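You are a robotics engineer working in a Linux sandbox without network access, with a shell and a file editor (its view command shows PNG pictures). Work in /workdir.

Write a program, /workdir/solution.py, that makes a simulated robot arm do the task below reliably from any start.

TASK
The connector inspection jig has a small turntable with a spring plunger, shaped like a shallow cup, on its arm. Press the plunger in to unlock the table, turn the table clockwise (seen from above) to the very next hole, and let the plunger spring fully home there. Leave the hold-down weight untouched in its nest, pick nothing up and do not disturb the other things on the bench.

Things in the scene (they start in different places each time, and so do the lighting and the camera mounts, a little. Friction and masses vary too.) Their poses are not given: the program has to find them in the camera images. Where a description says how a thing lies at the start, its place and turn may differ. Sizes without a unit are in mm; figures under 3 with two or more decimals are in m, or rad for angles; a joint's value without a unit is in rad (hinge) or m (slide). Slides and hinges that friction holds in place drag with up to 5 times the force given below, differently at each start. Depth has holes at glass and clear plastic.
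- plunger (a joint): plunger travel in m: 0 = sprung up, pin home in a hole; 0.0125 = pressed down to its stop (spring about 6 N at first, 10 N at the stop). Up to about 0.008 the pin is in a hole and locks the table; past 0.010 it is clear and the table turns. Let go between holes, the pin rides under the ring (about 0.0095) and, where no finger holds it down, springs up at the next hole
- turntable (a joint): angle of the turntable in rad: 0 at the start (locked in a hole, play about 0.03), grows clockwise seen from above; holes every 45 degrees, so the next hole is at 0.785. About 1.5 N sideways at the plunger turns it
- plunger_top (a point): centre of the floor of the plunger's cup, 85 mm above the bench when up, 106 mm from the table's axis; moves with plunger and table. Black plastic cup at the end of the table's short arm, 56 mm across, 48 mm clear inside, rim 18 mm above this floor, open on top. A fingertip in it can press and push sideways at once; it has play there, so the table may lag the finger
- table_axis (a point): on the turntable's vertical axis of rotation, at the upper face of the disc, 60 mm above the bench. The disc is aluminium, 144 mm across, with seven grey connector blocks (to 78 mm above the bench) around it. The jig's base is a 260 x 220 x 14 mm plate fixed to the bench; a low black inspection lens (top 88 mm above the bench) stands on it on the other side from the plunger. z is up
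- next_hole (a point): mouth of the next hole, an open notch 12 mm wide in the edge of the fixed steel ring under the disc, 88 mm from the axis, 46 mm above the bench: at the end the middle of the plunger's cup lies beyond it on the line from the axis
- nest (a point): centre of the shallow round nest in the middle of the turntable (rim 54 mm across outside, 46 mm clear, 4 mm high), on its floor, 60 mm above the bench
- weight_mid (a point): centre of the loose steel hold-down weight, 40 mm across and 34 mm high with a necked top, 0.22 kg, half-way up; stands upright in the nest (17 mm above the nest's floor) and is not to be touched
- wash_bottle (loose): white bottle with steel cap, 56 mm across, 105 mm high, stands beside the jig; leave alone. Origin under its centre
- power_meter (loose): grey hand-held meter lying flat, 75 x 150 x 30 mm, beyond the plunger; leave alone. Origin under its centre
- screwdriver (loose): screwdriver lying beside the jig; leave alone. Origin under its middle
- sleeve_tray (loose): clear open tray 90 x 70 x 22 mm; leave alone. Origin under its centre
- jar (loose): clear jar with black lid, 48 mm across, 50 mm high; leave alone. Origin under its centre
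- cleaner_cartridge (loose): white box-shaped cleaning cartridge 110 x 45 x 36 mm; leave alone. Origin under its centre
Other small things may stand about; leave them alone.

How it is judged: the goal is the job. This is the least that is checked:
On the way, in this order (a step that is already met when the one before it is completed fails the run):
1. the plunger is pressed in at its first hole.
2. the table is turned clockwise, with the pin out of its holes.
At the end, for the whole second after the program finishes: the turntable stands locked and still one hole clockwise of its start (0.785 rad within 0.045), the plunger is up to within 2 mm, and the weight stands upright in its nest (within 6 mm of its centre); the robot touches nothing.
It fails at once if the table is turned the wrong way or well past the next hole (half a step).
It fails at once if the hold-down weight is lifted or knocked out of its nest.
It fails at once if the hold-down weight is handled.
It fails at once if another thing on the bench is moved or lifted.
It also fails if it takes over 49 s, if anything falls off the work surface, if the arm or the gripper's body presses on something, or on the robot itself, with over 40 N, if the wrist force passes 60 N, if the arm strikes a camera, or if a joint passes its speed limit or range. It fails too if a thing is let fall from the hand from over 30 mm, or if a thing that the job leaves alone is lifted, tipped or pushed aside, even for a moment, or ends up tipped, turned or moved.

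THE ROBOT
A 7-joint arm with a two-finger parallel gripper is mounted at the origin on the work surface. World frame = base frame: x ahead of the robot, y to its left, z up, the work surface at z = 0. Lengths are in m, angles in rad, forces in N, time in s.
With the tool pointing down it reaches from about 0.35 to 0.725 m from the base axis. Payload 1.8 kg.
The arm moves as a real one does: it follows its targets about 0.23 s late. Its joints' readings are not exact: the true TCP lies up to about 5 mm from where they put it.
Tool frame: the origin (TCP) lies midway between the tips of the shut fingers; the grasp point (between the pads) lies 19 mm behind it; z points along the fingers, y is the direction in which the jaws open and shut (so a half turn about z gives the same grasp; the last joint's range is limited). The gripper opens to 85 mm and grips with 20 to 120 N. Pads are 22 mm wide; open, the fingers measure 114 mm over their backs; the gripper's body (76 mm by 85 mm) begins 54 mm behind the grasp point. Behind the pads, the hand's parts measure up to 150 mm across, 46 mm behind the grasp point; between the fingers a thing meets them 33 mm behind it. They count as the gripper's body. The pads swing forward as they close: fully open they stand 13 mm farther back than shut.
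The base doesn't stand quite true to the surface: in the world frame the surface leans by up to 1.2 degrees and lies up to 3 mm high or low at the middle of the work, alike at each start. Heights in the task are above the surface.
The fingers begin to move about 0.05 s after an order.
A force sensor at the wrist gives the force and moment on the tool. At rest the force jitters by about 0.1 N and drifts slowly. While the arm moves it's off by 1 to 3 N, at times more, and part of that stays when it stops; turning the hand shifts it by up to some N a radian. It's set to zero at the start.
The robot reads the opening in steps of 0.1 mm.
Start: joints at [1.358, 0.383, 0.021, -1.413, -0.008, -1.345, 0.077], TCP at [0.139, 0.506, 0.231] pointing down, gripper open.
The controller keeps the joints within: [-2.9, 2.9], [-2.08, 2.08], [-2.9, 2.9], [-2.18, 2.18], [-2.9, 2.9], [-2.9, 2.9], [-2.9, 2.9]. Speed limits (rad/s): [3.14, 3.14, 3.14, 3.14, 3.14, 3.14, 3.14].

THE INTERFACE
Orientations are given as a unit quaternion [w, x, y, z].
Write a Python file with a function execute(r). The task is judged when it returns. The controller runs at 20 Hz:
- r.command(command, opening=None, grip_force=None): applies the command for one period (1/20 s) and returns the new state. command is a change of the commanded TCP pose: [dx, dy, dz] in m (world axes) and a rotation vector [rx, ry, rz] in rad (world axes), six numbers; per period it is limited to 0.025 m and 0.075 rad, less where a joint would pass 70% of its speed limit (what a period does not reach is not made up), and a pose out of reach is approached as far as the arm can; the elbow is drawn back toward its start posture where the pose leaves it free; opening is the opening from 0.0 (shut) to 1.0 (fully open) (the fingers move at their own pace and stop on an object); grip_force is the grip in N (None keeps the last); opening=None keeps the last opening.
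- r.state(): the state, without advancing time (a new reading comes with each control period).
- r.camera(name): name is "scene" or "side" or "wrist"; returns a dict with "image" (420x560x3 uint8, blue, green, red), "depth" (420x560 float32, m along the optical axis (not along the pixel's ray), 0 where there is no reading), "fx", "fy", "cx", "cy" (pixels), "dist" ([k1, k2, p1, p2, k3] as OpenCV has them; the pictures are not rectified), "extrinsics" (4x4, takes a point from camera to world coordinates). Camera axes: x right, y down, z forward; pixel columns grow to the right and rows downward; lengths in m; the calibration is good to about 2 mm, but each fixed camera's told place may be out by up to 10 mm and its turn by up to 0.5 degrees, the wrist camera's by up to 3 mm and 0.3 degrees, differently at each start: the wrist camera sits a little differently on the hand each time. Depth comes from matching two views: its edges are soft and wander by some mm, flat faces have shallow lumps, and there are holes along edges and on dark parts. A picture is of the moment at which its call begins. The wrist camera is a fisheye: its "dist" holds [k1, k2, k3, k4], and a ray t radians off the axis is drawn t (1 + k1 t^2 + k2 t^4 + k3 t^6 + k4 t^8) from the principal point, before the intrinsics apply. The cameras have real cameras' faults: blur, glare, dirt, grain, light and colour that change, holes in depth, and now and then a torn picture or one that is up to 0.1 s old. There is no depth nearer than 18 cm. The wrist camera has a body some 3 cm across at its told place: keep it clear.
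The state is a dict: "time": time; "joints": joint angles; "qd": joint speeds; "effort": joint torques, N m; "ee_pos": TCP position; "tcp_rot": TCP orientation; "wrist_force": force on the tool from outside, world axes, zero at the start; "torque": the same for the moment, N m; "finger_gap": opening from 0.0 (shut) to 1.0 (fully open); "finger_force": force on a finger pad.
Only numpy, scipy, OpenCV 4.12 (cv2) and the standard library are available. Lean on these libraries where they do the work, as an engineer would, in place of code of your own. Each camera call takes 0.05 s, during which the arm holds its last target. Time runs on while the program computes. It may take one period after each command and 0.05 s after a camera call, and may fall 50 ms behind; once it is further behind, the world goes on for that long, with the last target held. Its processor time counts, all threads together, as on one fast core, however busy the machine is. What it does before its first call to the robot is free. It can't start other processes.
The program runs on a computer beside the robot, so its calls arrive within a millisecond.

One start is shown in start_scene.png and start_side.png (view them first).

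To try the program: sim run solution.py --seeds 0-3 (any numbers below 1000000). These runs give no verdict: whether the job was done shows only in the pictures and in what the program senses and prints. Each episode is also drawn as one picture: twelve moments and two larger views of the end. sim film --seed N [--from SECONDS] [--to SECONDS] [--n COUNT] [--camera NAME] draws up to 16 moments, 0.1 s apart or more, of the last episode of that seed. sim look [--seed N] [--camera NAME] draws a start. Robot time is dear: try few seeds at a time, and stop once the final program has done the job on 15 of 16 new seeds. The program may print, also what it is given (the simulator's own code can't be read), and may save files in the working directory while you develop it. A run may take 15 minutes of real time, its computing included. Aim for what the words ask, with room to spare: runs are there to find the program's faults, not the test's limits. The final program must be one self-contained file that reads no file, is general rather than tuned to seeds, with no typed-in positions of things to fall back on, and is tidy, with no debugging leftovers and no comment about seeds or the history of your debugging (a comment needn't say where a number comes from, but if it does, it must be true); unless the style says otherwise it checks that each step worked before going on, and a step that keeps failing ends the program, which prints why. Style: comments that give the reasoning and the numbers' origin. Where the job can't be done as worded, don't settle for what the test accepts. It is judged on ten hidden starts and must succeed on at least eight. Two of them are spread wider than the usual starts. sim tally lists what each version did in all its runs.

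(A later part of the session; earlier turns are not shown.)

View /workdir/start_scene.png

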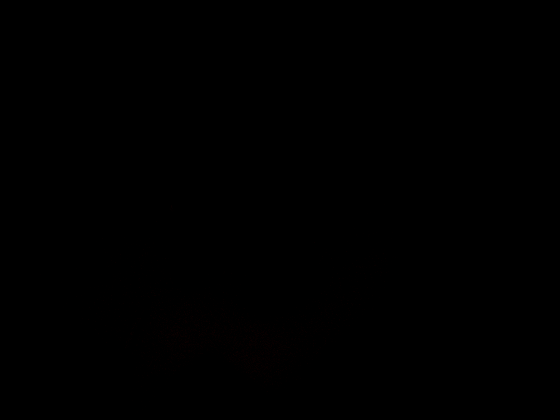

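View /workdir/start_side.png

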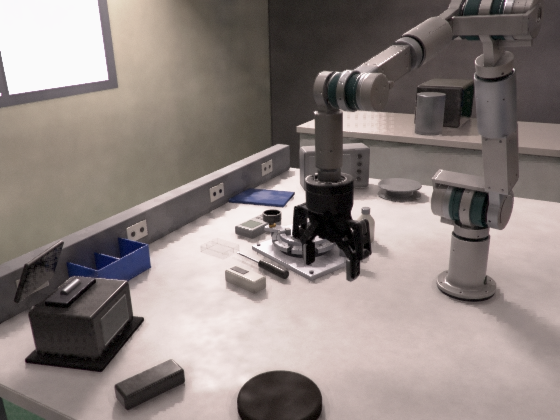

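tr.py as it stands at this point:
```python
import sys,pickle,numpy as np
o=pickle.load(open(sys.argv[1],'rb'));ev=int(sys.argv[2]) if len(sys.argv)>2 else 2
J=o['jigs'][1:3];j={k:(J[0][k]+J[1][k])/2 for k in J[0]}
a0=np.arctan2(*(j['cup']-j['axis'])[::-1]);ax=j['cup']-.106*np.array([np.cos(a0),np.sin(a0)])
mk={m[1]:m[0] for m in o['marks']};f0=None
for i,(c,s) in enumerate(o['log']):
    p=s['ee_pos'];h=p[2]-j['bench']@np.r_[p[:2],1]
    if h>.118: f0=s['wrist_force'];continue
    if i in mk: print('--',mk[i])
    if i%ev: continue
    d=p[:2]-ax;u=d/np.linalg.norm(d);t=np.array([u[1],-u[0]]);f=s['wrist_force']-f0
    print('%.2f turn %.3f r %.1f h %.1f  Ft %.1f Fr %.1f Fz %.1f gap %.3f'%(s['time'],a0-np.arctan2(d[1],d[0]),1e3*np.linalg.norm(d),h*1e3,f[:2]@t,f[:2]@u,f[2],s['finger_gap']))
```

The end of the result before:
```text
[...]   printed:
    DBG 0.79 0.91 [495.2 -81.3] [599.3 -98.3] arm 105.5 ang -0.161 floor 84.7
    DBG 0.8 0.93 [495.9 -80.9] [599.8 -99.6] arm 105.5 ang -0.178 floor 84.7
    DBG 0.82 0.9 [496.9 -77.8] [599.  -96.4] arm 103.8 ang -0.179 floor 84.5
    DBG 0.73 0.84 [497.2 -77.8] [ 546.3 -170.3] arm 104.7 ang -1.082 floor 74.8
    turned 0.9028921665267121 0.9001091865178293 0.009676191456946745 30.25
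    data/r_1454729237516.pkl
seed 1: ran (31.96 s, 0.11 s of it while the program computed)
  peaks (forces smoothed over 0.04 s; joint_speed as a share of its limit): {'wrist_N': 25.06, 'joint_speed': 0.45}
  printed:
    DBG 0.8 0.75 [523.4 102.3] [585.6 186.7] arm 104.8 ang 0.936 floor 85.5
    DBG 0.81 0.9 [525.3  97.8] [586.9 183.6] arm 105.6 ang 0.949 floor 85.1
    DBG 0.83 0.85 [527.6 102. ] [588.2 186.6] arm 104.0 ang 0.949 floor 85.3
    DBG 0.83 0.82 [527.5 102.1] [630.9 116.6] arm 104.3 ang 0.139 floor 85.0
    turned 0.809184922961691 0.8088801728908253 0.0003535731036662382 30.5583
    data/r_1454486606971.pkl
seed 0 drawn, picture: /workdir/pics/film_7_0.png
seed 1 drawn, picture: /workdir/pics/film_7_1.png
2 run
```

```bash
cd /workdir; python3 tr.py data/r_1454729237516.pkl 2;  python3 tr.py data/r_1454486606971.pkl 2
```

View /workdir/pics/film_7_0.png

```text
10.20 turn 0.013 r 105.8 h 116.1  Ft 0.0 Fr -0.2 Fz -0.4 gap 0.000
10.30 turn 0.015 r 105.7 h 114.9  Ft 0.3 Fr 0.1 Fz -0.0 gap 0.000
10.40 turn 0.015 r 105.6 h 114.0  Ft 0.0 Fr -0.2 Fz -0.1 gap 0.000
-- descend
10.50 turn 0.015 r 105.5 h 113.1  Ft -0.0 Fr -0.1 Fz 0.1 gap 0.000
10.60 turn 0.015 r 105.5 h 112.1  Ft 0.0 Fr 0.1 Fz 0.1 gap 0.000
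10.70 turn 0.015 r 105.5 h 110.8  Ft 0.1 Fr 0.2 Fz 0.2 gap 0.000
10.80 turn 0.015 r 105.5 h 109.4  Ft 0.3 Fr -0.3 Fz 0.0 gap 0.000
10.90 turn 0.015 r 105.6 h 108.0  Ft 0.0 Fr -0.1 Fz 0.0 gap 0.000
11.00 turn 0.015 r 105.7 h 106.6  Ft -0.0 Fr 0.0 Fz -0.4 gap 0.000
11.10 turn 0.015 r 105.8 h 105.2  Ft 0.4 Fr -0.2 Fz -0.4 gap 0.000
11.20 turn 0.015 r 105.8 h 103.3  Ft 0.0 Fr -0.5 Fz -0.5 gap 0.000
11.30 turn 0.015 r 105.7 h 101.0  Ft 0.4 Fr -0.5 Fz -0.2 gap 0.000
11.40 turn 0.015 r 105.7 h 98.6  Ft 0.3 Fr -0.3 Fz -0.2 gap 0.000
11.50 turn 0.015 r 105.6 h 96.4  Ft 0.1 Fr -0.3 Fz -0.7 gap 0.000
11.60 turn 0.015 r 105.6 h 94.3  Ft 0.1 Fr -0.3 Fz -0.1 gap 0.000
11.70 turn 0.015 r 105.6 h 92.3  Ft 0.3 Fr -0.2 Fz -0.1 gap 0.000
11.80 turn 0.015 r 105.6 h 90.4  Ft 0.0 Fr 0.0 Fz -0.1 gap 0.000
11.90 turn 0.015 r 105.6 h 89.1  Ft 0.2 Fr 0.3 Fz -0.3 gap 0.000
12.00 turn 0.015 r 105.6 h 88.3  Ft 0.2 Fr 0.2 Fz -0.3 gap 0.000
12.10 turn 0.015 r 105.6 h 87.5  Ft 0.2 Fr 0.0 Fz -0.4 gap 0.000
12.20 turn 0.015 r 105.6 h 86.9  Ft 0.1 Fr 0.1 Fz -0.2 gap 0.000
12.30 turn 0.015 r 105.6 h 86.2  Ft -0.1 Fr -0.3 Fz -0.3 gap 0.000
12.40 turn 0.015 r 105.6 h 85.6  Ft -0.0 Fr -0.4 Fz -0.2 gap 0.000
12.50 turn 0.015 r 105.6 h 85.0  Ft -0.1 Fr -0.0 Fz -0.1 gap 0.000
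12.60 turn 0.015 r 105.6 h 84.4  Ft -0.2 Fr 0.1 Fz -0.0 gap 0.000
12.70 turn 0.015 r 105.6 h 83.8  Ft 0.0 Fr -0.0 Fz -0.2 gap 0.000
12.80 turn 0.015 r 105.6 h 83.2  Ft -0.3 Fr -0.1 Fz -0.1 gap 0.000
12.90 turn 0.015 r 105.6 h 82.8  Ft -0.2 Fr -0.2 Fz 0.8 gap 0.000
13.00 turn 0.015 r 105.6 h 82.7  Ft -0.2 Fr -0.1 Fz 3.2 gap 0.000
13.10 turn 0.015 r 105.6 h 82.7  Ft -0.5 Fr -0.2 Fz 5.1 gap 0.000
13.20 turn 0.015 r 105.6 h 82.2  Ft -0.4 Fr -0.2 Fz 5.4 gap 0.000
13.30 turn 0.015 r 105.6 h 81.8  Ft -0.1 Fr -0.2 Fz 5.1 gap 0.000
13.40 turn 0.015 r 105.6 h 81.5  Ft -0.2 Fr -0.5 Fz 5.5 gap 0.000
13.50 turn 0.015 r 105.6 h 80.8  Ft -0.4 Fr -0.6 Fz 5.7 gap 0.000
13.60 turn 0.015 r 105.6 h 80.3  Ft -0.3 Fr -0.6 Fz 5.9 gap 0.000
13.70 turn 0.015 r 105.6 h 79.8  Ft -0.3 Fr -0.4 Fz 6.0 gap 0.000
13.80 turn 0.015 r 105.6 h 79.2  Ft -0.2 Fr -0.5 Fz 6.3 gap 0.000
13.90 turn 0.015 r 105.6 h 78.7  Ft -0.4 Fr -0.7 Fz 6.5 gap 0.000
14.00 turn 0.015 r 105.7 h 78.1  Ft -0.6 Fr -0.7 Fz 6.8 gap 0.000
14.10 turn 0.015 r 105.7 h 77.6  Ft -0.6 Fr -0.9 Fz 7.0 gap 0.000
14.20 turn 0.015 r 105.7 h 77.1  Ft -0.6 Fr -0.8 Fz 7.0 gap 0.000
14.30 turn 0.014 r 105.7 h 76.5  Ft -0.6 Fr -0.9 Fz 7.2 gap 0.000
14.40 turn 0.014 r 105.7 h 76.1  Ft -0.4 Fr -0.7 Fz 7.2 gap 0.000
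14.50 turn 0.014 r 105.7 h 75.7  Ft -0.6 Fr -0.9 Fz 7.5 gap 0.000
14.60 turn 0.014 r 105.7 h 75.4  Ft -0.5 Fr -0.9 Fz 7.5 gap 0.000
14.70 turn 0.014 r 105.7 h 75.1  Ft -0.4 Fr -0.9 Fz 7.5 gap 0.000
14.80 turn 0.014 r 105.7 h 74.8  Ft -0.4 Fr -1.0 Fz 7.5 gap 0.000
14.90 turn 0.014 r 105.7 h 74.5  Ft -0.3 Fr -1.1 Fz 7.6 gap 0.000
15.00 turn 0.014 r 105.7 h 74.3  Ft -0.4 Fr -1.1 Fz 7.7 gap 0.000
15.10 turn 0.014 r 105.7 h 74.0  Ft -0.6 Fr -1.0 Fz 8.0 gap 0.000
15.20 turn 0.014 r 105.7 h 73.7  Ft -0.3 Fr -1.2 Fz 8.0 gap 0.000
15.30 turn 0.014 r 105.7 h 73.4  Ft -0.3 Fr -1.1 Fz 8.1 gap 0.000
15.40 turn 0.014 r 105.7 h 73.2  Ft -0.3 Fr -1.2 Fz 8.1 gap 0.000
15.50 turn 0.014 r 105.7 h 72.9  Ft -0.2 Fr -1.1 Fz 8.2 gap 0.000
15.60 turn 0.014 r 105.7 h 72.6  Ft -0.1 Fr -1.1 Fz 8.4 gap 0.000
15.70 turn 0.014 r 105.7 h 72.4  Ft -0.5 Fr -1.1 Fz 8.4 gap 0.000
15.80 turn 0.014 r 105.7 h 72.1  Ft -0.6 Fr -1.2 Fz 8.3 gap 0.000
15.90 turn 0.014 r 105.7 h 71.8  Ft -0.6 Fr -1.2 Fz 8.4 gap 0.000
16.00 turn 0.014 r 105.7 h 71.5  Ft -0.7 Fr -1.2 Fz 8.7 gap 0.000
16.10 turn 0.014 r 105.7 h 71.3  Ft -0.8 Fr -1.1 Fz 8.8 gap 0.000
16.20 turn 0.014 r 105.7 h 71.0  Ft -0.6 Fr -1.3 Fz 8.7 gap 0.000
16.30 turn 0.014 r 105.8 h 70.7  Ft -0.6 Fr -1.3 Fz 8.8 gap 0.000
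16.40 turn 0.014 r 105.8 h 70.4  Ft -0.5 Fr -1.7 Fz 9.0 gap 0.000
16.50 turn 0.014 r 105.8 h 70.2  Ft -0.7 Fr -1.4 Fz 9.0 gap 0.000
16.60 turn 0.014 r 105.8 h 70.1  Ft -0.7 Fr -1.7 Fz 10.2 gap 0.000
16.70 turn 0.014 r 105.8 h 70.0  Ft -0.8 Fr -2.1 Fz 11.0 gap 0.000
16.80 turn 0.014 r 105.8 h 70.0  Ft -0.9 Fr -2.4 Fz 12.0 gap 0.000
16.90 turn 0.014 r 105.8 h 70.0  Ft -1.0 Fr -2.7 Fz 12.9 gap 0.000
17.00 turn 0.014 r 105.8 h 70.0  Ft -0.9 Fr -3.1 Fz 13.9 gap 0.000
17.10 turn 0.014 r 105.8 h 70.0  Ft -1.1 Fr -3.4 Fz 14.8 gap 0.000
17.20 turn 0.014 r 105.8 h 70.0  Ft -0.9 Fr -3.8 Fz 15.7 gap 0.000
17.30 turn 0.014 r 105.8 h 69.9  Ft -1.0 Fr -4.2 Fz 16.6 gap 0.000
17.40 turn 0.014 r 105.9 h 69.9  Ft -1.0 Fr -4.6 Fz 17.4 gap 0.000
17.50 turn 0.014 r 105.9 h 69.9  Ft -1.0 Fr -4.7 Fz 17.8 gap 0.000
17.60 turn 0.014 r 105.9 h 69.9  Ft -1.0 Fr -4.8 Fz 18.1 gap 0.000
17.70 turn 0.014 r 105.9 h 69.9  Ft -1.1 Fr -4.8 Fz 18.4 gap 0.000
-- turn
17.80 turn 0.014 r 105.9 h 69.9  Ft -1.3 Fr -5.0 Fz 18.6 gap 0.000
17.90 turn 0.014 r 105.9 h 69.9  Ft -1.2 Fr -5.1 Fz 18.9 gap 0.000
18.00 turn 0.014 r 105.9 h 69.9  Ft -1.3 Fr -5.1 Fz 19.2 gap 0.000
18.10 turn 0.014 r 105.9 h 69.9  Ft -1.3 Fr -5.1 Fz 19.4 gap 0.000
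18.20 turn 0.014 r 105.9 h 69.9  Ft -1.6 Fr -5.3 Fz 19.9 gap 0.000
18.30 turn 0.014 r 105.9 h 69.9  Ft -2.1 Fr -5.0 Fz 20.9 gap 0.000
18.40 turn 0.021 r 105.9 h 69.8  Ft -2.2 Fr -5.3 Fz 21.4 gap 0.000
18.50 turn 0.028 r 105.9 h 69.8  Ft -2.6 Fr -5.4 Fz 22.3 gap 0.000
18.60 turn 0.037 r 105.9 h 69.8  Ft -3.3 Fr -6.0 Fz 23.7 gap 0.000
18.70 turn 0.056 r 105.9 h 69.8  Ft -3.4 Fr -5.8 Fz 24.6 gap -0.000
18.80 turn 0.080 r 106.0 h 69.7  Ft -3.7 Fr -6.3 Fz 26.0 gap -0.000
18.90 turn 0.104 r 106.0 h 69.7  Ft -3.4 Fr -5.6 Fz 25.6 gap -0.000
19.00 turn 0.130 r 106.1 h 69.7  Ft -2.9 Fr -5.6 Fz 25.4 gap -0.000
19.10 turn 0.157 r 106.1 h 69.7  Ft -3.4 Fr -5.4 Fz 25.5 gap -0.000
19.20 turn 0.185 r 106.2 h 69.7  Ft -3.5 Fr -5.5 Fz 25.5 gap -0.000
19.30 turn 0.215 r 106.2 h 69.7  Ft -3.3 Fr -5.5 Fz 25.0 gap -0.000
19.40 turn 0.244 r 106.2 h 69.7  Ft -3.0 Fr -4.9 Fz 24.5 gap -0.000
19.50 turn 0.274 r 106.3 h 69.7  Ft -3.6 Fr -4.6 Fz 24.9 gap -0.000
19.60 turn 0.303 r 106.3 h 69.7  Ft -4.0 Fr -4.1 Fz 24.6 gap -0.000
19.70 turn 0.332 r 106.3 h 69.7  Ft -3.4 Fr -3.9 Fz 24.4 gap -0.000
19.80 turn 0.361 r 106.3 h 69.7  Ft -3.5 Fr -3.9 Fz 24.4 gap -0.000
19.90 turn 0.389 r 106.3 h 69.7  Ft -3.1 Fr -3.8 Fz 24.0 gap -0.000
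20.00 turn 0.417 r 106.3 h 69.6  Ft -3.6 Fr -3.4 Fz 23.7 gap -0.000
20.10 turn 0.446 r 106.3 h 69.6  Ft -3.4 Fr -3.1 Fz 23.4 gap -0.000
20.20 turn 0.472 r 106.3 h 69.6  Ft -3.3 Fr -3.1 Fz 23.3 gap -0.000
20.30 turn 0.496 r 106.3 h 69.6  Ft -3.3 Fr -3.2 Fz 23.1 gap -0.000
20.40 turn 0.518 r 106.3 h 69.6  Ft -3.1 Fr -3.0 Fz 22.9 gap -0.000
20.50 turn 0.537 r 106.3 h 69.6  Ft -3.3 Fr -2.7 Fz 22.5 gap -0.000
20.60 turn 0.553 r 106.3 h 69.6  Ft -3.6 Fr -2.7 Fz 22.5 gap -0.000
20.70 turn 0.566 r 106.3 h 69.6  Ft -3.5 Fr -2.8 Fz 22.1 gap -0.000
20.80 turn 0.576 r 106.3 h 69.6  Ft -3.2 Fr -2.9 Fz 22.4 gap -0.000
20.90 turn 0.580 r 106.3 h 69.6  Ft -3.3 Fr -2.9 Fz 22.3 gap -0.000
21.00 turn 0.582 r 106.3 h 69.6  Ft -3.2 Fr -3.0 Fz 22.3 gap -0.000
21.10 turn 0.584 r 106.3 h 69.6  Ft -3.3 Fr -3.1 Fz 22.4 gap -0.000
-- ease
21.20 turn 0.584 r 106.3 h 69.6  Ft -3.4 Fr -3.0 Fz 22.3 gap -0.000
21.30 turn 0.585 r 106.3 h 69.6  Ft -3.4 Fr -3.1 Fz 21.7 gap -0.000
21.40 turn 0.589 r 106.3 h 69.6  Ft -3.5 Fr -2.5 Fz 21.0 gap -0.000
21.50 turn 0.593 r 106.3 h 69.7  Ft -3.0 Fr -2.2 Fz 15.6 gap -0.000
21.60 turn 0.604 r 106.2 h 69.8  Ft -3.2 Fr -0.0 Fz 10.3 gap -0.000
21.70 turn 0.622 r 106.2 h 70.2  Ft -2.4 Fr 0.6 Fz 8.7 gap -0.000
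21.80 turn 0.629 r 106.2 h 70.9  Ft -3.0 Fr 1.1 Fz 8.6 gap -0.000
21.90 turn 0.633 r 106.2 h 71.2  Ft -2.8 Fr 1.3 Fz 8.6 gap -0.000
22.00 turn 0.635 r 106.2 h 71.3  Ft -2.7 Fr 1.2 Fz 8.7 gap -0.000
22.10 turn 0.636 r 106.2 h 71.4  Ft -2.7 Fr 1.3 Fz 8.7 gap -0.000
-- creep
22.20 turn 0.636 r 106.2 h 71.4  Ft -2.8 Fr 1.4 Fz 8.5 gap -0.000
22.30 turn 0.636 r 106.2 h 71.5  Ft -2.8 Fr 1.1 Fz 8.5 gap -0.000
22.40 turn 0.637 r 106.3 h 71.7  Ft -2.8 Fr 0.8 Fz 8.4 gap -0.000
22.50 turn 0.638 r 106.3 h 72.0  Ft -2.8 Fr 0.6 Fz 8.3 gap -0.000
22.60 turn 0.638 r 106.3 h 72.2  Ft -2.7 Fr 0.2 Fz 8.3 gap -0.000
22.70 turn 0.638 r 106.3 h 72.4  Ft -2.8 Fr 0.2 Fz 7.4 gap -0.000
22.80 turn 0.643 r 106.3 h 72.4  Ft -3.1 Fr 0.4 Fz 7.0 gap -0.000
22.90 turn 0.651 r 106.3 h 72.4  Ft -3.1 Fr 0.5 Fz 7.1 gap -0.000
23.00 turn 0.656 r 106.3 h 72.4  Ft -2.8 Fr 0.7 Fz 7.2 gap -0.000
23.10 turn 0.661 r 106.3 h 72.4  Ft -2.7 Fr 0.6 Fz 7.2 gap -0.000
23.20 turn 0.667 r 106.3 h 72.4  Ft -2.6 Fr 0.5 Fz 7.1 gap -0.000
23.30 turn 0.672 r 106.3 h 72.4  Ft -2.9 Fr 0.7 Fz 7.1 gap -0.000
23.40 turn 0.678 r 106.3 h 72.4  Ft -2.8 Fr 0.7 Fz 7.1 gap -0.000
23.50 turn 0.685 r 106.3 h 72.4  Ft -2.9 Fr 0.5 Fz 7.0 gap -0.000
23.60 turn 0.691 r 106.3 h 72.4  Ft -2.9 Fr 0.9 Fz 7.0 gap -0.000
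23.70 turn 0.696 r 106.3 h 72.4  Ft -2.5 Fr 0.7 Fz 7.2 gap -0.000
23.80 turn 0.702 r 106.4 h 72.4  Ft -2.8 Fr 0.9 Fz 6.9 gap -0.000
23.90 turn 0.708 r 106.4 h 72.4  Ft -2.9 Fr 0.8 Fz 6.8 gap -0.000
24.00 turn 0.714 r 106.4 h 72.4  Ft -2.6 Fr 0.8 Fz 6.6 gap -0.000
24.10 turn 0.720 r 106.4 h 72.4  Ft -2.9 Fr 0.9 Fz 6.5 gap -0.000
24.20 turn 0.726 r 106.4 h 72.4  Ft -2.9 Fr 1.0 Fz 6.7 gap -0.000
24.30 turn 0.732 r 106.4 h 72.4  Ft -2.9 Fr 1.2 Fz 6.6 gap -0.000
24.40 turn 0.738 r 106.4 h 72.4  Ft -2.7 Fr 1.0 Fz 6.9 gap -0.000
24.50 turn 0.745 r 106.4 h 72.5  Ft -2.3 Fr 0.8 Fz 7.3 gap -0.000
24.60 turn 0.751 r 106.5 h 72.6  Ft -2.7 Fr 0.4 Fz 7.8 gap -0.000
24.70 turn 0.756 r 106.5 h 72.7  Ft -2.5 Fr 0.1 Fz 7.9 gap -0.000
24.80 turn 0.761 r 106.5 h 72.8  Ft -2.7 Fr -0.1 Fz 8.2 gap -0.000
24.90 turn 0.766 r 106.5 h 72.9  Ft -2.5 Fr 0.2 Fz 8.1 gap -0.000
25.00 turn 0.772 r 106.5 h 72.9  Ft -2.5 Fr 0.3 Fz 8.0 gap -0.000
25.10 turn 0.778 r 106.5 h 72.9  Ft -2.5 Fr 0.3 Fz 7.9 gap -0.000
25.20 turn 0.784 r 106.5 h 72.9  Ft -2.6 Fr 0.4 Fz 8.0 gap -0.000
25.30 turn 0.789 r 106.5 h 72.9  Ft -2.5 Fr 0.4 Fz 8.0 gap -0.000
25.40 turn 0.795 r 106.5 h 72.9  Ft -2.6 Fr 0.5 Fz 8.0 gap -0.000
25.50 turn 0.801 r 106.5 h 72.9  Ft -2.8 Fr 0.4 Fz 8.0 gap -0.000
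25.60 turn 0.807 r 106.5 h 72.9  Ft -2.6 Fr 0.7 Fz 8.0 gap -0.000
25.70 turn 0.813 r 106.5 h 72.9  Ft -2.4 Fr 0.5 Fz 8.3 gap -0.000
25.80 turn 0.819 r 106.6 h 72.9  Ft -2.4 Fr 0.4 Fz 8.3 gap -0.000
25.90 turn 0.824 r 106.6 h 72.9  Ft -2.6 Fr 0.3 Fz 8.2 gap -0.000
26.00 turn 0.830 r 106.6 h 72.9  Ft -2.6 Fr 0.5 Fz 8.4 gap -0.000
26.10 turn 0.836 r 106.6 h 72.9  Ft -2.6 Fr 0.5 Fz 8.6 gap -0.000
26.20 turn 0.842 r 106.6 h 72.9  Ft -2.4 Fr 0.6 Fz 8.1 gap -0.000
26.30 turn 0.847 r 106.6 h 72.9  Ft -2.8 Fr 0.7 Fz 7.5 gap -0.000
26.40 turn 0.850 r 106.6 h 72.8  Ft -3.0 Fr 1.1 Fz 7.2 gap -0.000
26.50 turn 0.854 r 106.6 h 72.7  Ft -3.2 Fr 1.2 Fz 6.8 gap -0.000
26.60 turn 0.860 r 106.6 h 72.5  Ft -3.1 Fr 1.4 Fz 6.2 gap -0.000
26.70 turn 0.869 r 106.6 h 72.4  Ft -3.0 Fr 1.1 Fz 5.8 gap -0.000
26.80 turn 0.878 r 106.6 h 72.4  Ft -2.6 Fr 1.3 Fz 6.1 gap -0.000
26.90 turn 0.884 r 106.6 h 72.4  Ft -2.6 Fr 1.3 Fz 6.0 gap -0.000
27.00 turn 0.890 r 106.7 h 72.4  Ft -2.7 Fr 1.0 Fz 6.2 gap -0.000
27.10 turn 0.895 r 106.7 h 72.4  Ft -3.1 Fr 1.2 Fz 5.9 gap -0.000
27.20 turn 0.901 r 106.7 h 72.4  Ft -2.8 Fr 1.1 Fz 6.0 gap -0.000
-- stop
27.30 turn 0.907 r 106.7 h 72.4  Ft -3.2 Fr 1.2 Fz 5.7 gap -0.000
27.40 turn 0.912 r 106.7 h 72.4  Ft -3.1 Fr 1.2 Fz 5.9 gap -0.000
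27.50 turn 0.915 r 106.7 h 72.4  Ft -3.2 Fr 1.0 Fz 6.0 gap -0.000
27.60 turn 0.917 r 106.7 h 72.4  Ft -3.1 Fr 1.1 Fz 6.0 gap -0.000
27.70 turn 0.917 r 106.7 h 72.4  Ft -3.0 Fr 1.1 Fz 6.0 gap -0.000
27.80 turn 0.917 r 106.7 h 72.4  Ft -3.1 Fr 1.0 Fz 6.0 gap -0.000
27.90 turn 0.917 r 106.7 h 72.4  Ft -3.0 Fr 1.1 Fz 5.6 gap -0.000
28.00 turn 0.917 r 106.7 h 72.4  Ft -3.1 Fr 1.3 Fz 3.6 gap 0.000
28.10 turn 0.946 r 105.4 h 72.6  Ft -0.6 Fr -0.1 Fz -0.2 gap 0.000
28.20 turn 0.971 r 105.9 h 75.0  Ft -0.3 Fr 0.2 Fz -1.0 gap -0.000
28.30 turn 0.973 r 104.7 h 78.4  Ft -1.3 Fr 0.1 Fz -1.9 gap -0.000
28.40 turn 0.980 r 105.9 h 84.6  Ft 0.4 Fr 0.2 Fz 0.0 gap 0.000
28.50 turn 0.969 r 106.4 h 90.8  Ft 0.5 Fr 0.0 Fz -0.3 gap 0.000
28.60 turn 0.967 r 107.3 h 97.0  Ft 0.1 Fr 0.2 Fz -0.8 gap 0.000
28.70 turn 0.960 r 107.2 h 102.9  Ft -0.2 Fr -0.3 Fz -0.0 gap 0.000
28.80 turn 0.961 r 107.9 h 108.4  Ft 0.3 Fr 0.1 Fz -0.1 gap 0.000
28.90 turn 0.954 r 107.4 h 113.3  Ft 0.4 Fr 0.1 Fz -0.1 gap 0.000
29.00 turn 0.949 r 107.2 h 117.4  Ft -0.1 Fr 0.3 Fz 0.1 gap 0.000
11.31 turn 0.005 r 107.0 h 117.7  Ft -0.2 Fr -0.0 Fz -0.1 gap 0.000
11.41 turn 0.004 r 106.6 h 115.9  Ft 0.1 Fr 0.1 Fz -0.2 gap 0.000
11.51 turn 0.003 r 106.4 h 114.8  Ft 0.3 Fr -0.1 Fz 0.0 gap 0.000
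-- descend
11.61 turn 0.002 r 106.3 h 114.0  Ft -0.1 Fr -0.1 Fz 0.1 gap 0.000
11.71 turn 0.002 r 106.2 h 113.2  Ft 0.1 Fr -0.2 Fz -0.0 gap 0.000
11.81 turn 0.001 r 106.1 h 112.1  Ft -0.1 Fr -0.2 Fz -0.1 gap 0.000
11.91 turn 0.001 r 106.1 h 110.9  Ft -0.0 Fr -0.1 Fz 0.2 gap 0.000
12.01 turn 0.002 r 106.2 h 109.5  Ft 0.4 Fr -0.2 Fz 0.1 gap 0.000
12.11 turn 0.002 r 106.3 h 108.2  Ft 0.1 Fr -0.2 Fz -0.0 gap 0.000
12.21 turn 0.003 r 106.3 h 106.5  Ft -0.0 Fr 0.0 Fz 0.4 gap 0.000
12.31 turn 0.002 r 106.3 h 104.2  Ft -0.0 Fr 0.0 Fz 0.3 gap 0.000
12.41 turn 0.002 r 106.2 h 101.9  Ft -0.1 Fr -0.3 Fz 0.5 gap 0.000
12.51 turn 0.002 r 106.2 h 99.8  Ft -0.4 Fr -0.1 Fz 0.8 gap 0.000
12.61 turn 0.002 r 106.2 h 97.7  Ft -0.3 Fr 0.1 Fz 0.5 gap 0.000
12.71 turn 0.002 r 106.2 h 95.6  Ft -0.2 Fr -0.2 Fz 0.7 gap 0.000
12.81 turn 0.001 r 106.2 h 93.6  Ft -0.4 Fr -0.0 Fz 0.2 gap 0.000
12.91 turn 0.001 r 106.2 h 91.6  Ft 0.1 Fr 0.1 Fz 0.0 gap 0.000
13.01 turn 0.001 r 106.1 h 90.1  Ft 0.1 Fr -0.4 Fz 0.3 gap 0.000
13.11 turn 0.001 r 106.2 h 89.0  Ft -0.2 Fr 0.1 Fz 0.3 gap 0.000
13.21 turn 0.001 r 106.2 h 88.3  Ft -0.1 Fr -0.2 Fz 0.5 gap 0.000
13.31 turn 0.001 r 106.2 h 87.6  Ft -0.0 Fr 0.1 Fz 0.3 gap 0.000
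13.41 turn 0.001 r 106.2 h 86.9  Ft -0.0 Fr -0.2 Fz 0.2 gap 0.000
13.51 turn 0.001 r 106.2 h 86.3  Ft -0.2 Fr 0.1 Fz 0.6 gap 0.000
13.61 turn 0.001 r 106.2 h 85.7  Ft 0.1 Fr 0.0 Fz 0.2 gap 0.000
13.71 turn 0.002 r 106.2 h 85.6  Ft -0.4 Fr -0.1 Fz 2.3 gap -0.000
13.81 turn 0.002 r 106.2 h 85.5  Ft -0.5 Fr 0.1 Fz 4.6 gap -0.000
13.91 turn 0.002 r 106.2 h 85.2  Ft -0.5 Fr 0.1 Fz 5.3 gap -0.000
14.01 turn 0.002 r 106.2 h 84.9  Ft -0.6 Fr 0.1 Fz 5.5 gap -0.000
14.11 turn 0.002 r 106.2 h 84.5  Ft -0.6 Fr 0.1 Fz 5.8 gap -0.000
14.21 turn 0.002 r 106.2 h 84.0  Ft -0.7 Fr 0.2 Fz 6.1 gap -0.000
14.31 turn 0.002 r 106.2 h 83.4  Ft -0.7 Fr 0.2 Fz 6.1 gap -0.000
14.41 turn 0.002 r 106.2 h 82.9  Ft -1.0 Fr 0.1 Fz 6.1 gap -0.000
14.51 turn 0.002 r 106.2 h 82.3  Ft -1.0 Fr 0.2 Fz 6.2 gap -0.000
14.61 turn 0.002 r 106.2 h 81.8  Ft -0.9 Fr 0.2 Fz 6.5 gap -0.000
14.71 turn 0.002 r 106.3 h 81.3  Ft -0.9 Fr 0.2 Fz 6.7 gap -0.000
14.81 turn 0.002 r 106.3 h 80.7  Ft -0.8 Fr 0.1 Fz 6.7 gap -0.000
14.91 turn 0.002 r 106.3 h 80.2  Ft -1.0 Fr 0.1 Fz 7.1 gap -0.000
15.01 turn 0.002 r 106.3 h 79.7  Ft -0.8 Fr -0.2 Fz 7.3 gap -0.000
15.11 turn 0.002 r 106.3 h 79.1  Ft -0.8 Fr -0.3 Fz 7.4 gap -0.000
15.21 turn 0.002 r 106.3 h 78.6  Ft -1.0 Fr -0.4 Fz 7.5 gap -0.000
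15.31 turn 0.002 r 106.3 h 78.0  Ft -1.1 Fr -0.1 Fz 7.5 gap -0.000
15.41 turn 0.002 r 106.3 h 77.5  Ft -0.9 Fr -0.2 Fz 7.9 gap -0.000
15.51 turn 0.002 r 106.3 h 77.0  Ft -1.0 Fr -0.2 Fz 8.0 gap -0.000
15.61 turn 0.002 r 106.4 h 76.6  Ft -1.1 Fr -0.3 Fz 8.0 gap -0.000
15.71 turn 0.002 r 106.4 h 76.2  Ft -1.3 Fr -0.5 Fz 8.1 gap -0.000
15.81 turn 0.002 r 106.4 h 75.9  Ft -1.3 Fr -0.3 Fz 8.2 gap -0.000
15.91 turn 0.002 r 106.4 h 75.7  Ft -1.5 Fr -0.3 Fz 8.2 gap -0.000
16.01 turn 0.002 r 106.4 h 75.4  Ft -1.3 Fr -0.7 Fz 8.5 gap -0.000
16.11 turn 0.002 r 106.4 h 75.1  Ft -1.3 Fr -0.9 Fz 8.6 gap -0.000
16.21 turn 0.002 r 106.4 h 74.8  Ft -1.4 Fr -0.8 Fz 8.6 gap -0.000
16.31 turn 0.002 r 106.4 h 74.6  Ft -1.5 Fr -0.6 Fz 8.8 gap -0.000
16.41 turn 0.002 r 106.4 h 74.3  Ft -1.5 Fr -0.8 Fz 9.0 gap -0.000
16.51 turn 0.002 r 106.4 h 74.0  Ft -1.5 Fr -0.8 Fz 8.9 gap -0.000
16.61 turn 0.002 r 106.4 h 73.8  Ft -1.5 Fr -0.7 Fz 9.1 gap -0.000
16.71 turn 0.002 r 106.4 h 73.5  Ft -1.6 Fr -0.7 Fz 9.2 gap -0.000
16.81 turn 0.002 r 106.4 h 73.2  Ft -1.7 Fr -0.7 Fz 9.4 gap -0.000
16.91 turn 0.002 r 106.4 h 72.9  Ft -1.6 Fr -0.8 Fz 9.3 gap -0.000
17.01 turn 0.002 r 106.4 h 72.9  Ft -1.9 Fr -1.1 Fz 10.6 gap -0.000
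17.11 turn 0.002 r 106.4 h 72.9  Ft -2.2 Fr -1.3 Fz 11.7 gap -0.000
17.21 turn 0.002 r 106.5 h 72.9  Ft -2.6 Fr -1.4 Fz 12.7 gap 0.000
17.31 turn 0.002 r 106.5 h 72.9  Ft -2.8 Fr -1.7 Fz 13.5 gap 0.000
17.41 turn 0.003 r 106.5 h 72.8  Ft -3.1 Fr -2.0 Fz 14.4 gap 0.000
17.51 turn 0.003 r 106.5 h 72.8  Ft -3.3 Fr -2.2 Fz 15.3 gap 0.000
17.61 turn 0.003 r 106.5 h 72.8  Ft -3.7 Fr -2.5 Fz 16.4 gap 0.000
17.71 turn 0.003 r 106.5 h 72.8  Ft -3.8 Fr -2.7 Fz 17.2 gap 0.000
17.81 turn 0.003 r 106.5 h 72.8  Ft -4.0 Fr -2.8 Fz 18.1 gap 0.000
17.91 turn 0.003 r 106.5 h 72.8  Ft -4.0 Fr -2.9 Fz 18.4 gap 0.000
18.01 turn 0.003 r 106.5 h 72.8  Ft -4.2 Fr -2.9 Fz 18.7 gap 0.000
18.11 turn 0.003 r 106.5 h 72.8  Ft -4.2 Fr -2.9 Fz 19.0 gap 0.000
-- turn
18.21 turn 0.003 r 106.5 h 72.8  Ft -4.4 Fr -3.1 Fz 19.0 gap 0.000
18.31 turn 0.003 r 106.5 h 72.8  Ft -4.3 Fr -3.3 Fz 19.4 gap 0.000
18.41 turn 0.003 r 106.5 h 72.8  Ft -4.5 Fr -3.3 Fz 19.7 gap 0.000
18.51 turn 0.003 r 106.5 h 72.7  Ft -4.9 Fr -3.4 Fz 20.2 gap 0.000
18.61 turn 0.003 r 106.5 h 72.7  Ft -5.4 Fr -3.2 Fz 22.1 gap 0.000
18.71 turn 0.009 r 106.5 h 72.7  Ft -5.3 Fr -3.7 Fz 22.9 gap 0.000
18.81 turn 0.018 r 106.5 h 72.7  Ft -5.9 Fr -3.7 Fz 23.1 gap 0.000
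18.91 turn 0.031 r 106.5 h 72.7  Ft -6.0 Fr -4.2 Fz 23.4 gap -0.000
19.01 turn 0.048 r 106.6 h 72.7  Ft -6.3 Fr -4.5 Fz 23.6 gap -0.000
19.11 turn 0.070 r 106.6 h 72.7  Ft -6.3 Fr -4.6 Fz 23.3 gap -0.000
19.21 turn 0.094 r 106.6 h 72.7  Ft -6.4 Fr -4.5 Fz 23.6 gap -0.000
19.31 turn 0.119 r 106.6 h 72.7  Ft -6.0 Fr -4.3 Fz 23.4 gap -0.000
19.41 turn 0.146 r 106.6 h 72.7  Ft -6.0 Fr -4.7 Fz 23.4 gap -0.000
19.51 turn 0.174 r 106.6 h 72.6  Ft -6.3 Fr -4.6 Fz 23.6 gap -0.000
19.61 turn 0.203 r 106.7 h 72.6  Ft -6.5 Fr -4.9 Fz 23.6 gap -0.000
19.71 turn 0.232 r 106.7 h 72.6  Ft -6.4 Fr -5.4 Fz 23.6 gap -0.000
19.81 turn 0.262 r 106.7 h 72.6  Ft -5.8 Fr -5.1 Fz 23.4 gap -0.000
19.91 turn 0.291 r 106.7 h 72.6  Ft -6.2 Fr -5.0 Fz 23.4 gap -0.000
20.01 turn 0.321 r 106.7 h 72.6  Ft -6.3 Fr -5.1 Fz 23.3 gap -0.000
20.11 turn 0.350 r 106.7 h 72.6  Ft -6.5 Fr -5.1 Fz 23.1 gap -0.000
20.21 turn 0.378 r 106.7 h 72.6  Ft -6.5 Fr -5.1 Fz 23.5 gap -0.000
20.31 turn 0.405 r 106.7 h 72.6  Ft -6.2 Fr -5.1 Fz 22.8 gap -0.000
20.41 turn 0.431 r 106.7 h 72.6  Ft -6.3 Fr -4.9 Fz 22.9 gap -0.000
20.51 turn 0.456 r 106.7 h 72.6  Ft -6.0 Fr -4.6 Fz 23.1 gap -0.000
20.61 turn 0.478 r 106.7 h 72.6  Ft -5.7 Fr -5.1 Fz 22.9 gap -0.000
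20.71 turn 0.499 r 106.7 h 72.6  Ft -5.8 Fr -4.7 Fz 23.2 gap -0.000
20.81 turn 0.518 r 106.7 h 72.6  Ft -5.7 Fr -4.9 Fz 23.0 gap -0.000
20.91 turn 0.534 r 106.7 h 72.6  Ft -5.8 Fr -5.0 Fz 22.4 gap -0.000
21.01 turn 0.547 r 106.7 h 72.6  Ft -6.0 Fr -4.3 Fz 22.6 gap -0.000
21.11 turn 0.557 r 106.7 h 72.6  Ft -5.7 Fr -4.5 Fz 22.5 gap -0.000
21.21 turn 0.564 r 106.6 h 72.6  Ft -5.6 Fr -4.3 Fz 22.4 gap -0.000
21.31 turn 0.567 r 106.6 h 72.6  Ft -5.7 Fr -4.3 Fz 22.5 gap -0.000
21.41 turn 0.568 r 106.6 h 72.6  Ft -5.8 Fr -4.3 Fz 22.4 gap -0.000
21.51 turn 0.568 r 106.6 h 72.6  Ft -5.8 Fr -4.4 Fz 22.5 gap -0.000
-- ease
21.61 turn 0.568 r 106.6 h 72.6  Ft -5.8 Fr -4.5 Fz 22.8 gap -0.000
21.71 turn 0.568 r 106.6 h 72.6  Ft -5.8 Fr -4.1 Fz 22.0 gap -0.000
21.81 turn 0.568 r 106.6 h 72.7  Ft -5.2 Fr -2.6 Fz 18.7 gap -0.000
21.91 turn 0.568 r 106.5 h 72.7  Ft -4.6 Fr -0.7 Fz 13.7 gap -0.000
22.01 turn 0.568 r 106.5 h 72.8  Ft -4.2 Fr 0.2 Fz 10.0 gap -0.000
22.11 turn 0.568 r 106.4 h 73.0  Ft -4.2 Fr 0.2 Fz 9.1 gap -0.000
22.21 turn 0.568 r 106.4 h 73.2  Ft -4.1 Fr 0.2 Fz 9.1 gap -0.000
22.31 turn 0.568 r 106.4 h 73.3  Ft -4.1 Fr 0.2 Fz 9.0 gap -0.000
22.41 turn 0.568 r 106.4 h 73.4  Ft -4.2 Fr 0.1 Fz 9.1 gap -0.000
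-- creep
22.51 turn 0.568 r 106.4 h 73.4  Ft -4.2 Fr 0.1 Fz 9.1 gap -0.000
22.61 turn 0.568 r 106.4 h 73.4  Ft -4.2 Fr 0.2 Fz 9.2 gap -0.000
22.71 turn 0.569 r 106.4 h 73.4  Ft -4.3 Fr 0.2 Fz 9.1 gap -0.000
22.81 turn 0.569 r 106.4 h 73.4  Ft -4.5 Fr 0.3 Fz 9.2 gap -0.000
22.91 turn 0.569 r 106.4 h 73.4  Ft -4.7 Fr 0.3 Fz 9.2 gap -0.000
23.01 turn 0.569 r 106.4 h 73.4  Ft -4.9 Fr 0.3 Fz 9.3 gap -0.000
23.11 turn 0.571 r 106.4 h 73.4  Ft -5.2 Fr 0.2 Fz 9.2 gap -0.000
23.21 turn 0.576 r 106.4 h 73.4  Ft -5.1 Fr 0.4 Fz 9.2 gap -0.000
23.31 turn 0.581 r 106.3 h 73.5  Ft -5.0 Fr 0.2 Fz 9.3 gap -0.000
23.41 turn 0.586 r 106.3 h 73.5  Ft -5.0 Fr 0.2 Fz 9.3 gap -0.000
23.51 turn 0.592 r 106.3 h 73.5  Ft -5.1 Fr 0.3 Fz 9.2 gap -0.000
23.61 turn 0.598 r 106.2 h 73.6  Ft -5.2 Fr 0.3 Fz 9.1 gap -0.000
23.71 turn 0.603 r 106.2 h 73.6  Ft -5.1 Fr 0.4 Fz 9.1 gap -0.000
23.81 turn 0.609 r 106.2 h 73.6  Ft -4.9 Fr 0.2 Fz 9.1 gap 0.000
23.91 turn 0.614 r 106.1 h 73.6  Ft -5.1 Fr 0.2 Fz 9.0 gap 0.000
24.01 turn 0.620 r 106.1 h 73.6  Ft -5.2 Fr 0.2 Fz 9.1 gap 0.000
24.11 turn 0.626 r 106.1 h 73.7  Ft -5.0 Fr 0.1 Fz 8.9 gap 0.000
24.21 turn 0.631 r 106.1 h 73.7  Ft -5.0 Fr 0.0 Fz 9.1 gap 0.000
24.31 turn 0.637 r 106.0 h 73.7  Ft -5.0 Fr 0.1 Fz 9.1 gap 0.000
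24.41 turn 0.642 r 106.0 h 73.7  Ft -5.3 Fr 0.1 Fz 8.9 gap 0.000
24.51 turn 0.648 r 106.0 h 73.7  Ft -5.2 Fr 0.4 Fz 8.9 gap 0.000
24.61 turn 0.654 r 105.9 h 73.7  Ft -5.1 Fr 0.4 Fz 9.1 gap 0.000
24.71 turn 0.660 r 105.9 h 73.7  Ft -5.3 Fr 0.4 Fz 8.9 gap 0.000
24.81 turn 0.665 r 105.9 h 73.8  Ft -5.1 Fr 0.6 Fz 9.1 gap 0.000
24.91 turn 0.671 r 105.8 h 73.8  Ft -4.9 Fr 0.5 Fz 9.0 gap 0.000
25.01 turn 0.677 r 105.8 h 73.8  Ft -4.9 Fr 0.7 Fz 9.0 gap 0.000
25.11 turn 0.682 r 105.8 h 73.8  Ft -5.0 Fr 0.7 Fz 9.1 gap 0.000
25.21 turn 0.688 r 105.7 h 73.8  Ft -5.1 Fr 0.6 Fz 9.3 gap 0.000
25.31 turn 0.694 r 105.7 h 73.8  Ft -5.0 Fr 0.7 Fz 9.2 gap 0.000
25.41 turn 0.700 r 105.7 h 73.8  Ft -5.0 Fr 0.5 Fz 9.0 gap 0.000
25.51 turn 0.705 r 105.7 h 73.8  Ft -5.2 Fr 0.7 Fz 8.9 gap 0.000
25.61 turn 0.711 r 105.6 h 73.8  Ft -5.2 Fr 0.5 Fz 9.1 gap 0.000
25.71 turn 0.717 r 105.6 h 73.8  Ft -5.1 Fr 0.8 Fz 9.0 gap 0.000
25.81 turn 0.722 r 105.6 h 73.8  Ft -5.3 Fr 0.4 Fz 9.1 gap 0.000
25.91 turn 0.728 r 105.5 h 73.8  Ft -5.3 Fr 0.4 Fz 8.9 gap 0.000
26.01 turn 0.734 r 105.5 h 73.8  Ft -5.1 Fr 0.4 Fz 9.0 gap 0.000
26.11 turn 0.739 r 105.5 h 73.8  Ft -4.9 Fr 0.3 Fz 8.9 gap 0.000
26.21 turn 0.745 r 105.5 h 73.8  Ft -5.1 Fr 0.3 Fz 8.8 gap 0.000
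26.31 turn 0.750 r 105.4 h 73.8  Ft -4.9 Fr 0.1 Fz 8.8 gap 0.000
26.41 turn 0.756 r 105.4 h 73.8  Ft -4.9 Fr -0.2 Fz 8.8 gap 0.000
26.51 turn 0.761 r 105.4 h 73.8  Ft -5.1 Fr -0.4 Fz 8.7 gap 0.000
26.61 turn 0.767 r 105.4 h 73.8  Ft -5.0 Fr -0.4 Fz 8.7 gap 0.000
26.71 turn 0.772 r 105.4 h 73.8  Ft -4.9 Fr -0.7 Fz 9.1 gap 0.000
26.81 turn 0.777 r 105.4 h 73.8  Ft -4.8 Fr -0.6 Fz 9.1 gap 0.000
26.91 turn 0.782 r 105.3 h 73.8  Ft -4.9 Fr -0.8 Fz 9.1 gap 0.000
27.01 turn 0.788 r 105.3 h 73.8  Ft -5.1 Fr -0.8 Fz 8.9 gap 0.000
27.11 turn 0.793 r 105.3 h 73.8  Ft -4.8 Fr -0.9 Fz 9.0 gap 0.000
27.21 turn 0.799 r 105.3 h 73.8  Ft -4.7 Fr -0.8 Fz 8.8 gap 0.000
27.31 turn 0.804 r 105.2 h 73.9  Ft -4.8 Fr -0.8 Fz 8.7 gap 0.000
27.41 turn 0.810 r 105.2 h 74.1  Ft -5.1 Fr -0.9 Fz 8.7 gap 0.000
27.51 turn 0.815 r 105.2 h 74.2  Ft -4.9 Fr -0.9 Fz 8.8 gap 0.000
27.61 turn 0.821 r 105.2 h 74.3  Ft -5.0 Fr -0.9 Fz 8.8 gap 0.000
-- stop
27.71 turn 0.827 r 105.1 h 74.3  Ft -5.0 Fr -0.7 Fz 8.8 gap 0.000
27.81 turn 0.831 r 105.1 h 74.3  Ft -5.1 Fr -0.9 Fz 9.0 gap 0.000
27.91 turn 0.833 r 105.1 h 74.3  Ft -5.1 Fr -0.8 Fz 8.8 gap 0.000
28.01 turn 0.834 r 105.1 h 74.3  Ft -5.1 Fr -0.8 Fz 8.9 gap 0.000
28.11 turn 0.834 r 105.1 h 74.3  Ft -5.0 Fr -0.8 Fz 8.9 gap 0.000
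28.21 turn 0.834 r 105.1 h 74.3  Ft -5.1 Fr -0.6 Fz 8.9 gap 0.000
28.31 turn 0.834 r 105.1 h 74.5  Ft -5.1 Fr -0.9 Fz 8.8 gap 0.000
28.41 turn 0.834 r 105.1 h 75.1  Ft -4.8 Fr -0.7 Fz 8.3 gap 0.000
28.51 turn 0.837 r 105.0 h 76.4  Ft -4.7 Fr 1.1 Fz 8.4 gap 0.000
28.61 turn 0.855 r 104.3 h 78.4  Ft -3.4 Fr 1.1 Fz 2.6 gap 0.000
28.71 turn 0.883 r 103.5 h 82.2  Ft -3.2 Fr -0.2 Fz 3.9 gap -0.000
28.81 turn 0.885 r 103.6 h 87.0  Ft -3.5 Fr 2.3 Fz -4.1 gap -0.000
28.91 turn 0.892 r 103.1 h 92.5  Ft -4.1 Fr 0.4 Fz -3.0 gap -0.000
29.01 turn 0.910 r 104.2 h 100.0  Ft -4.1 Fr 0.8 Fz -3.3 gap -0.000
29.11 turn 1.017 r 108.3 h 109.4  Ft 1.6 Fr 1.4 Fz 0.2 gap 0.000
29.21 turn 1.049 r 108.2 h 114.6  Ft 2.3 Fr 0.2 Fz -0.1 gap 0.000
```

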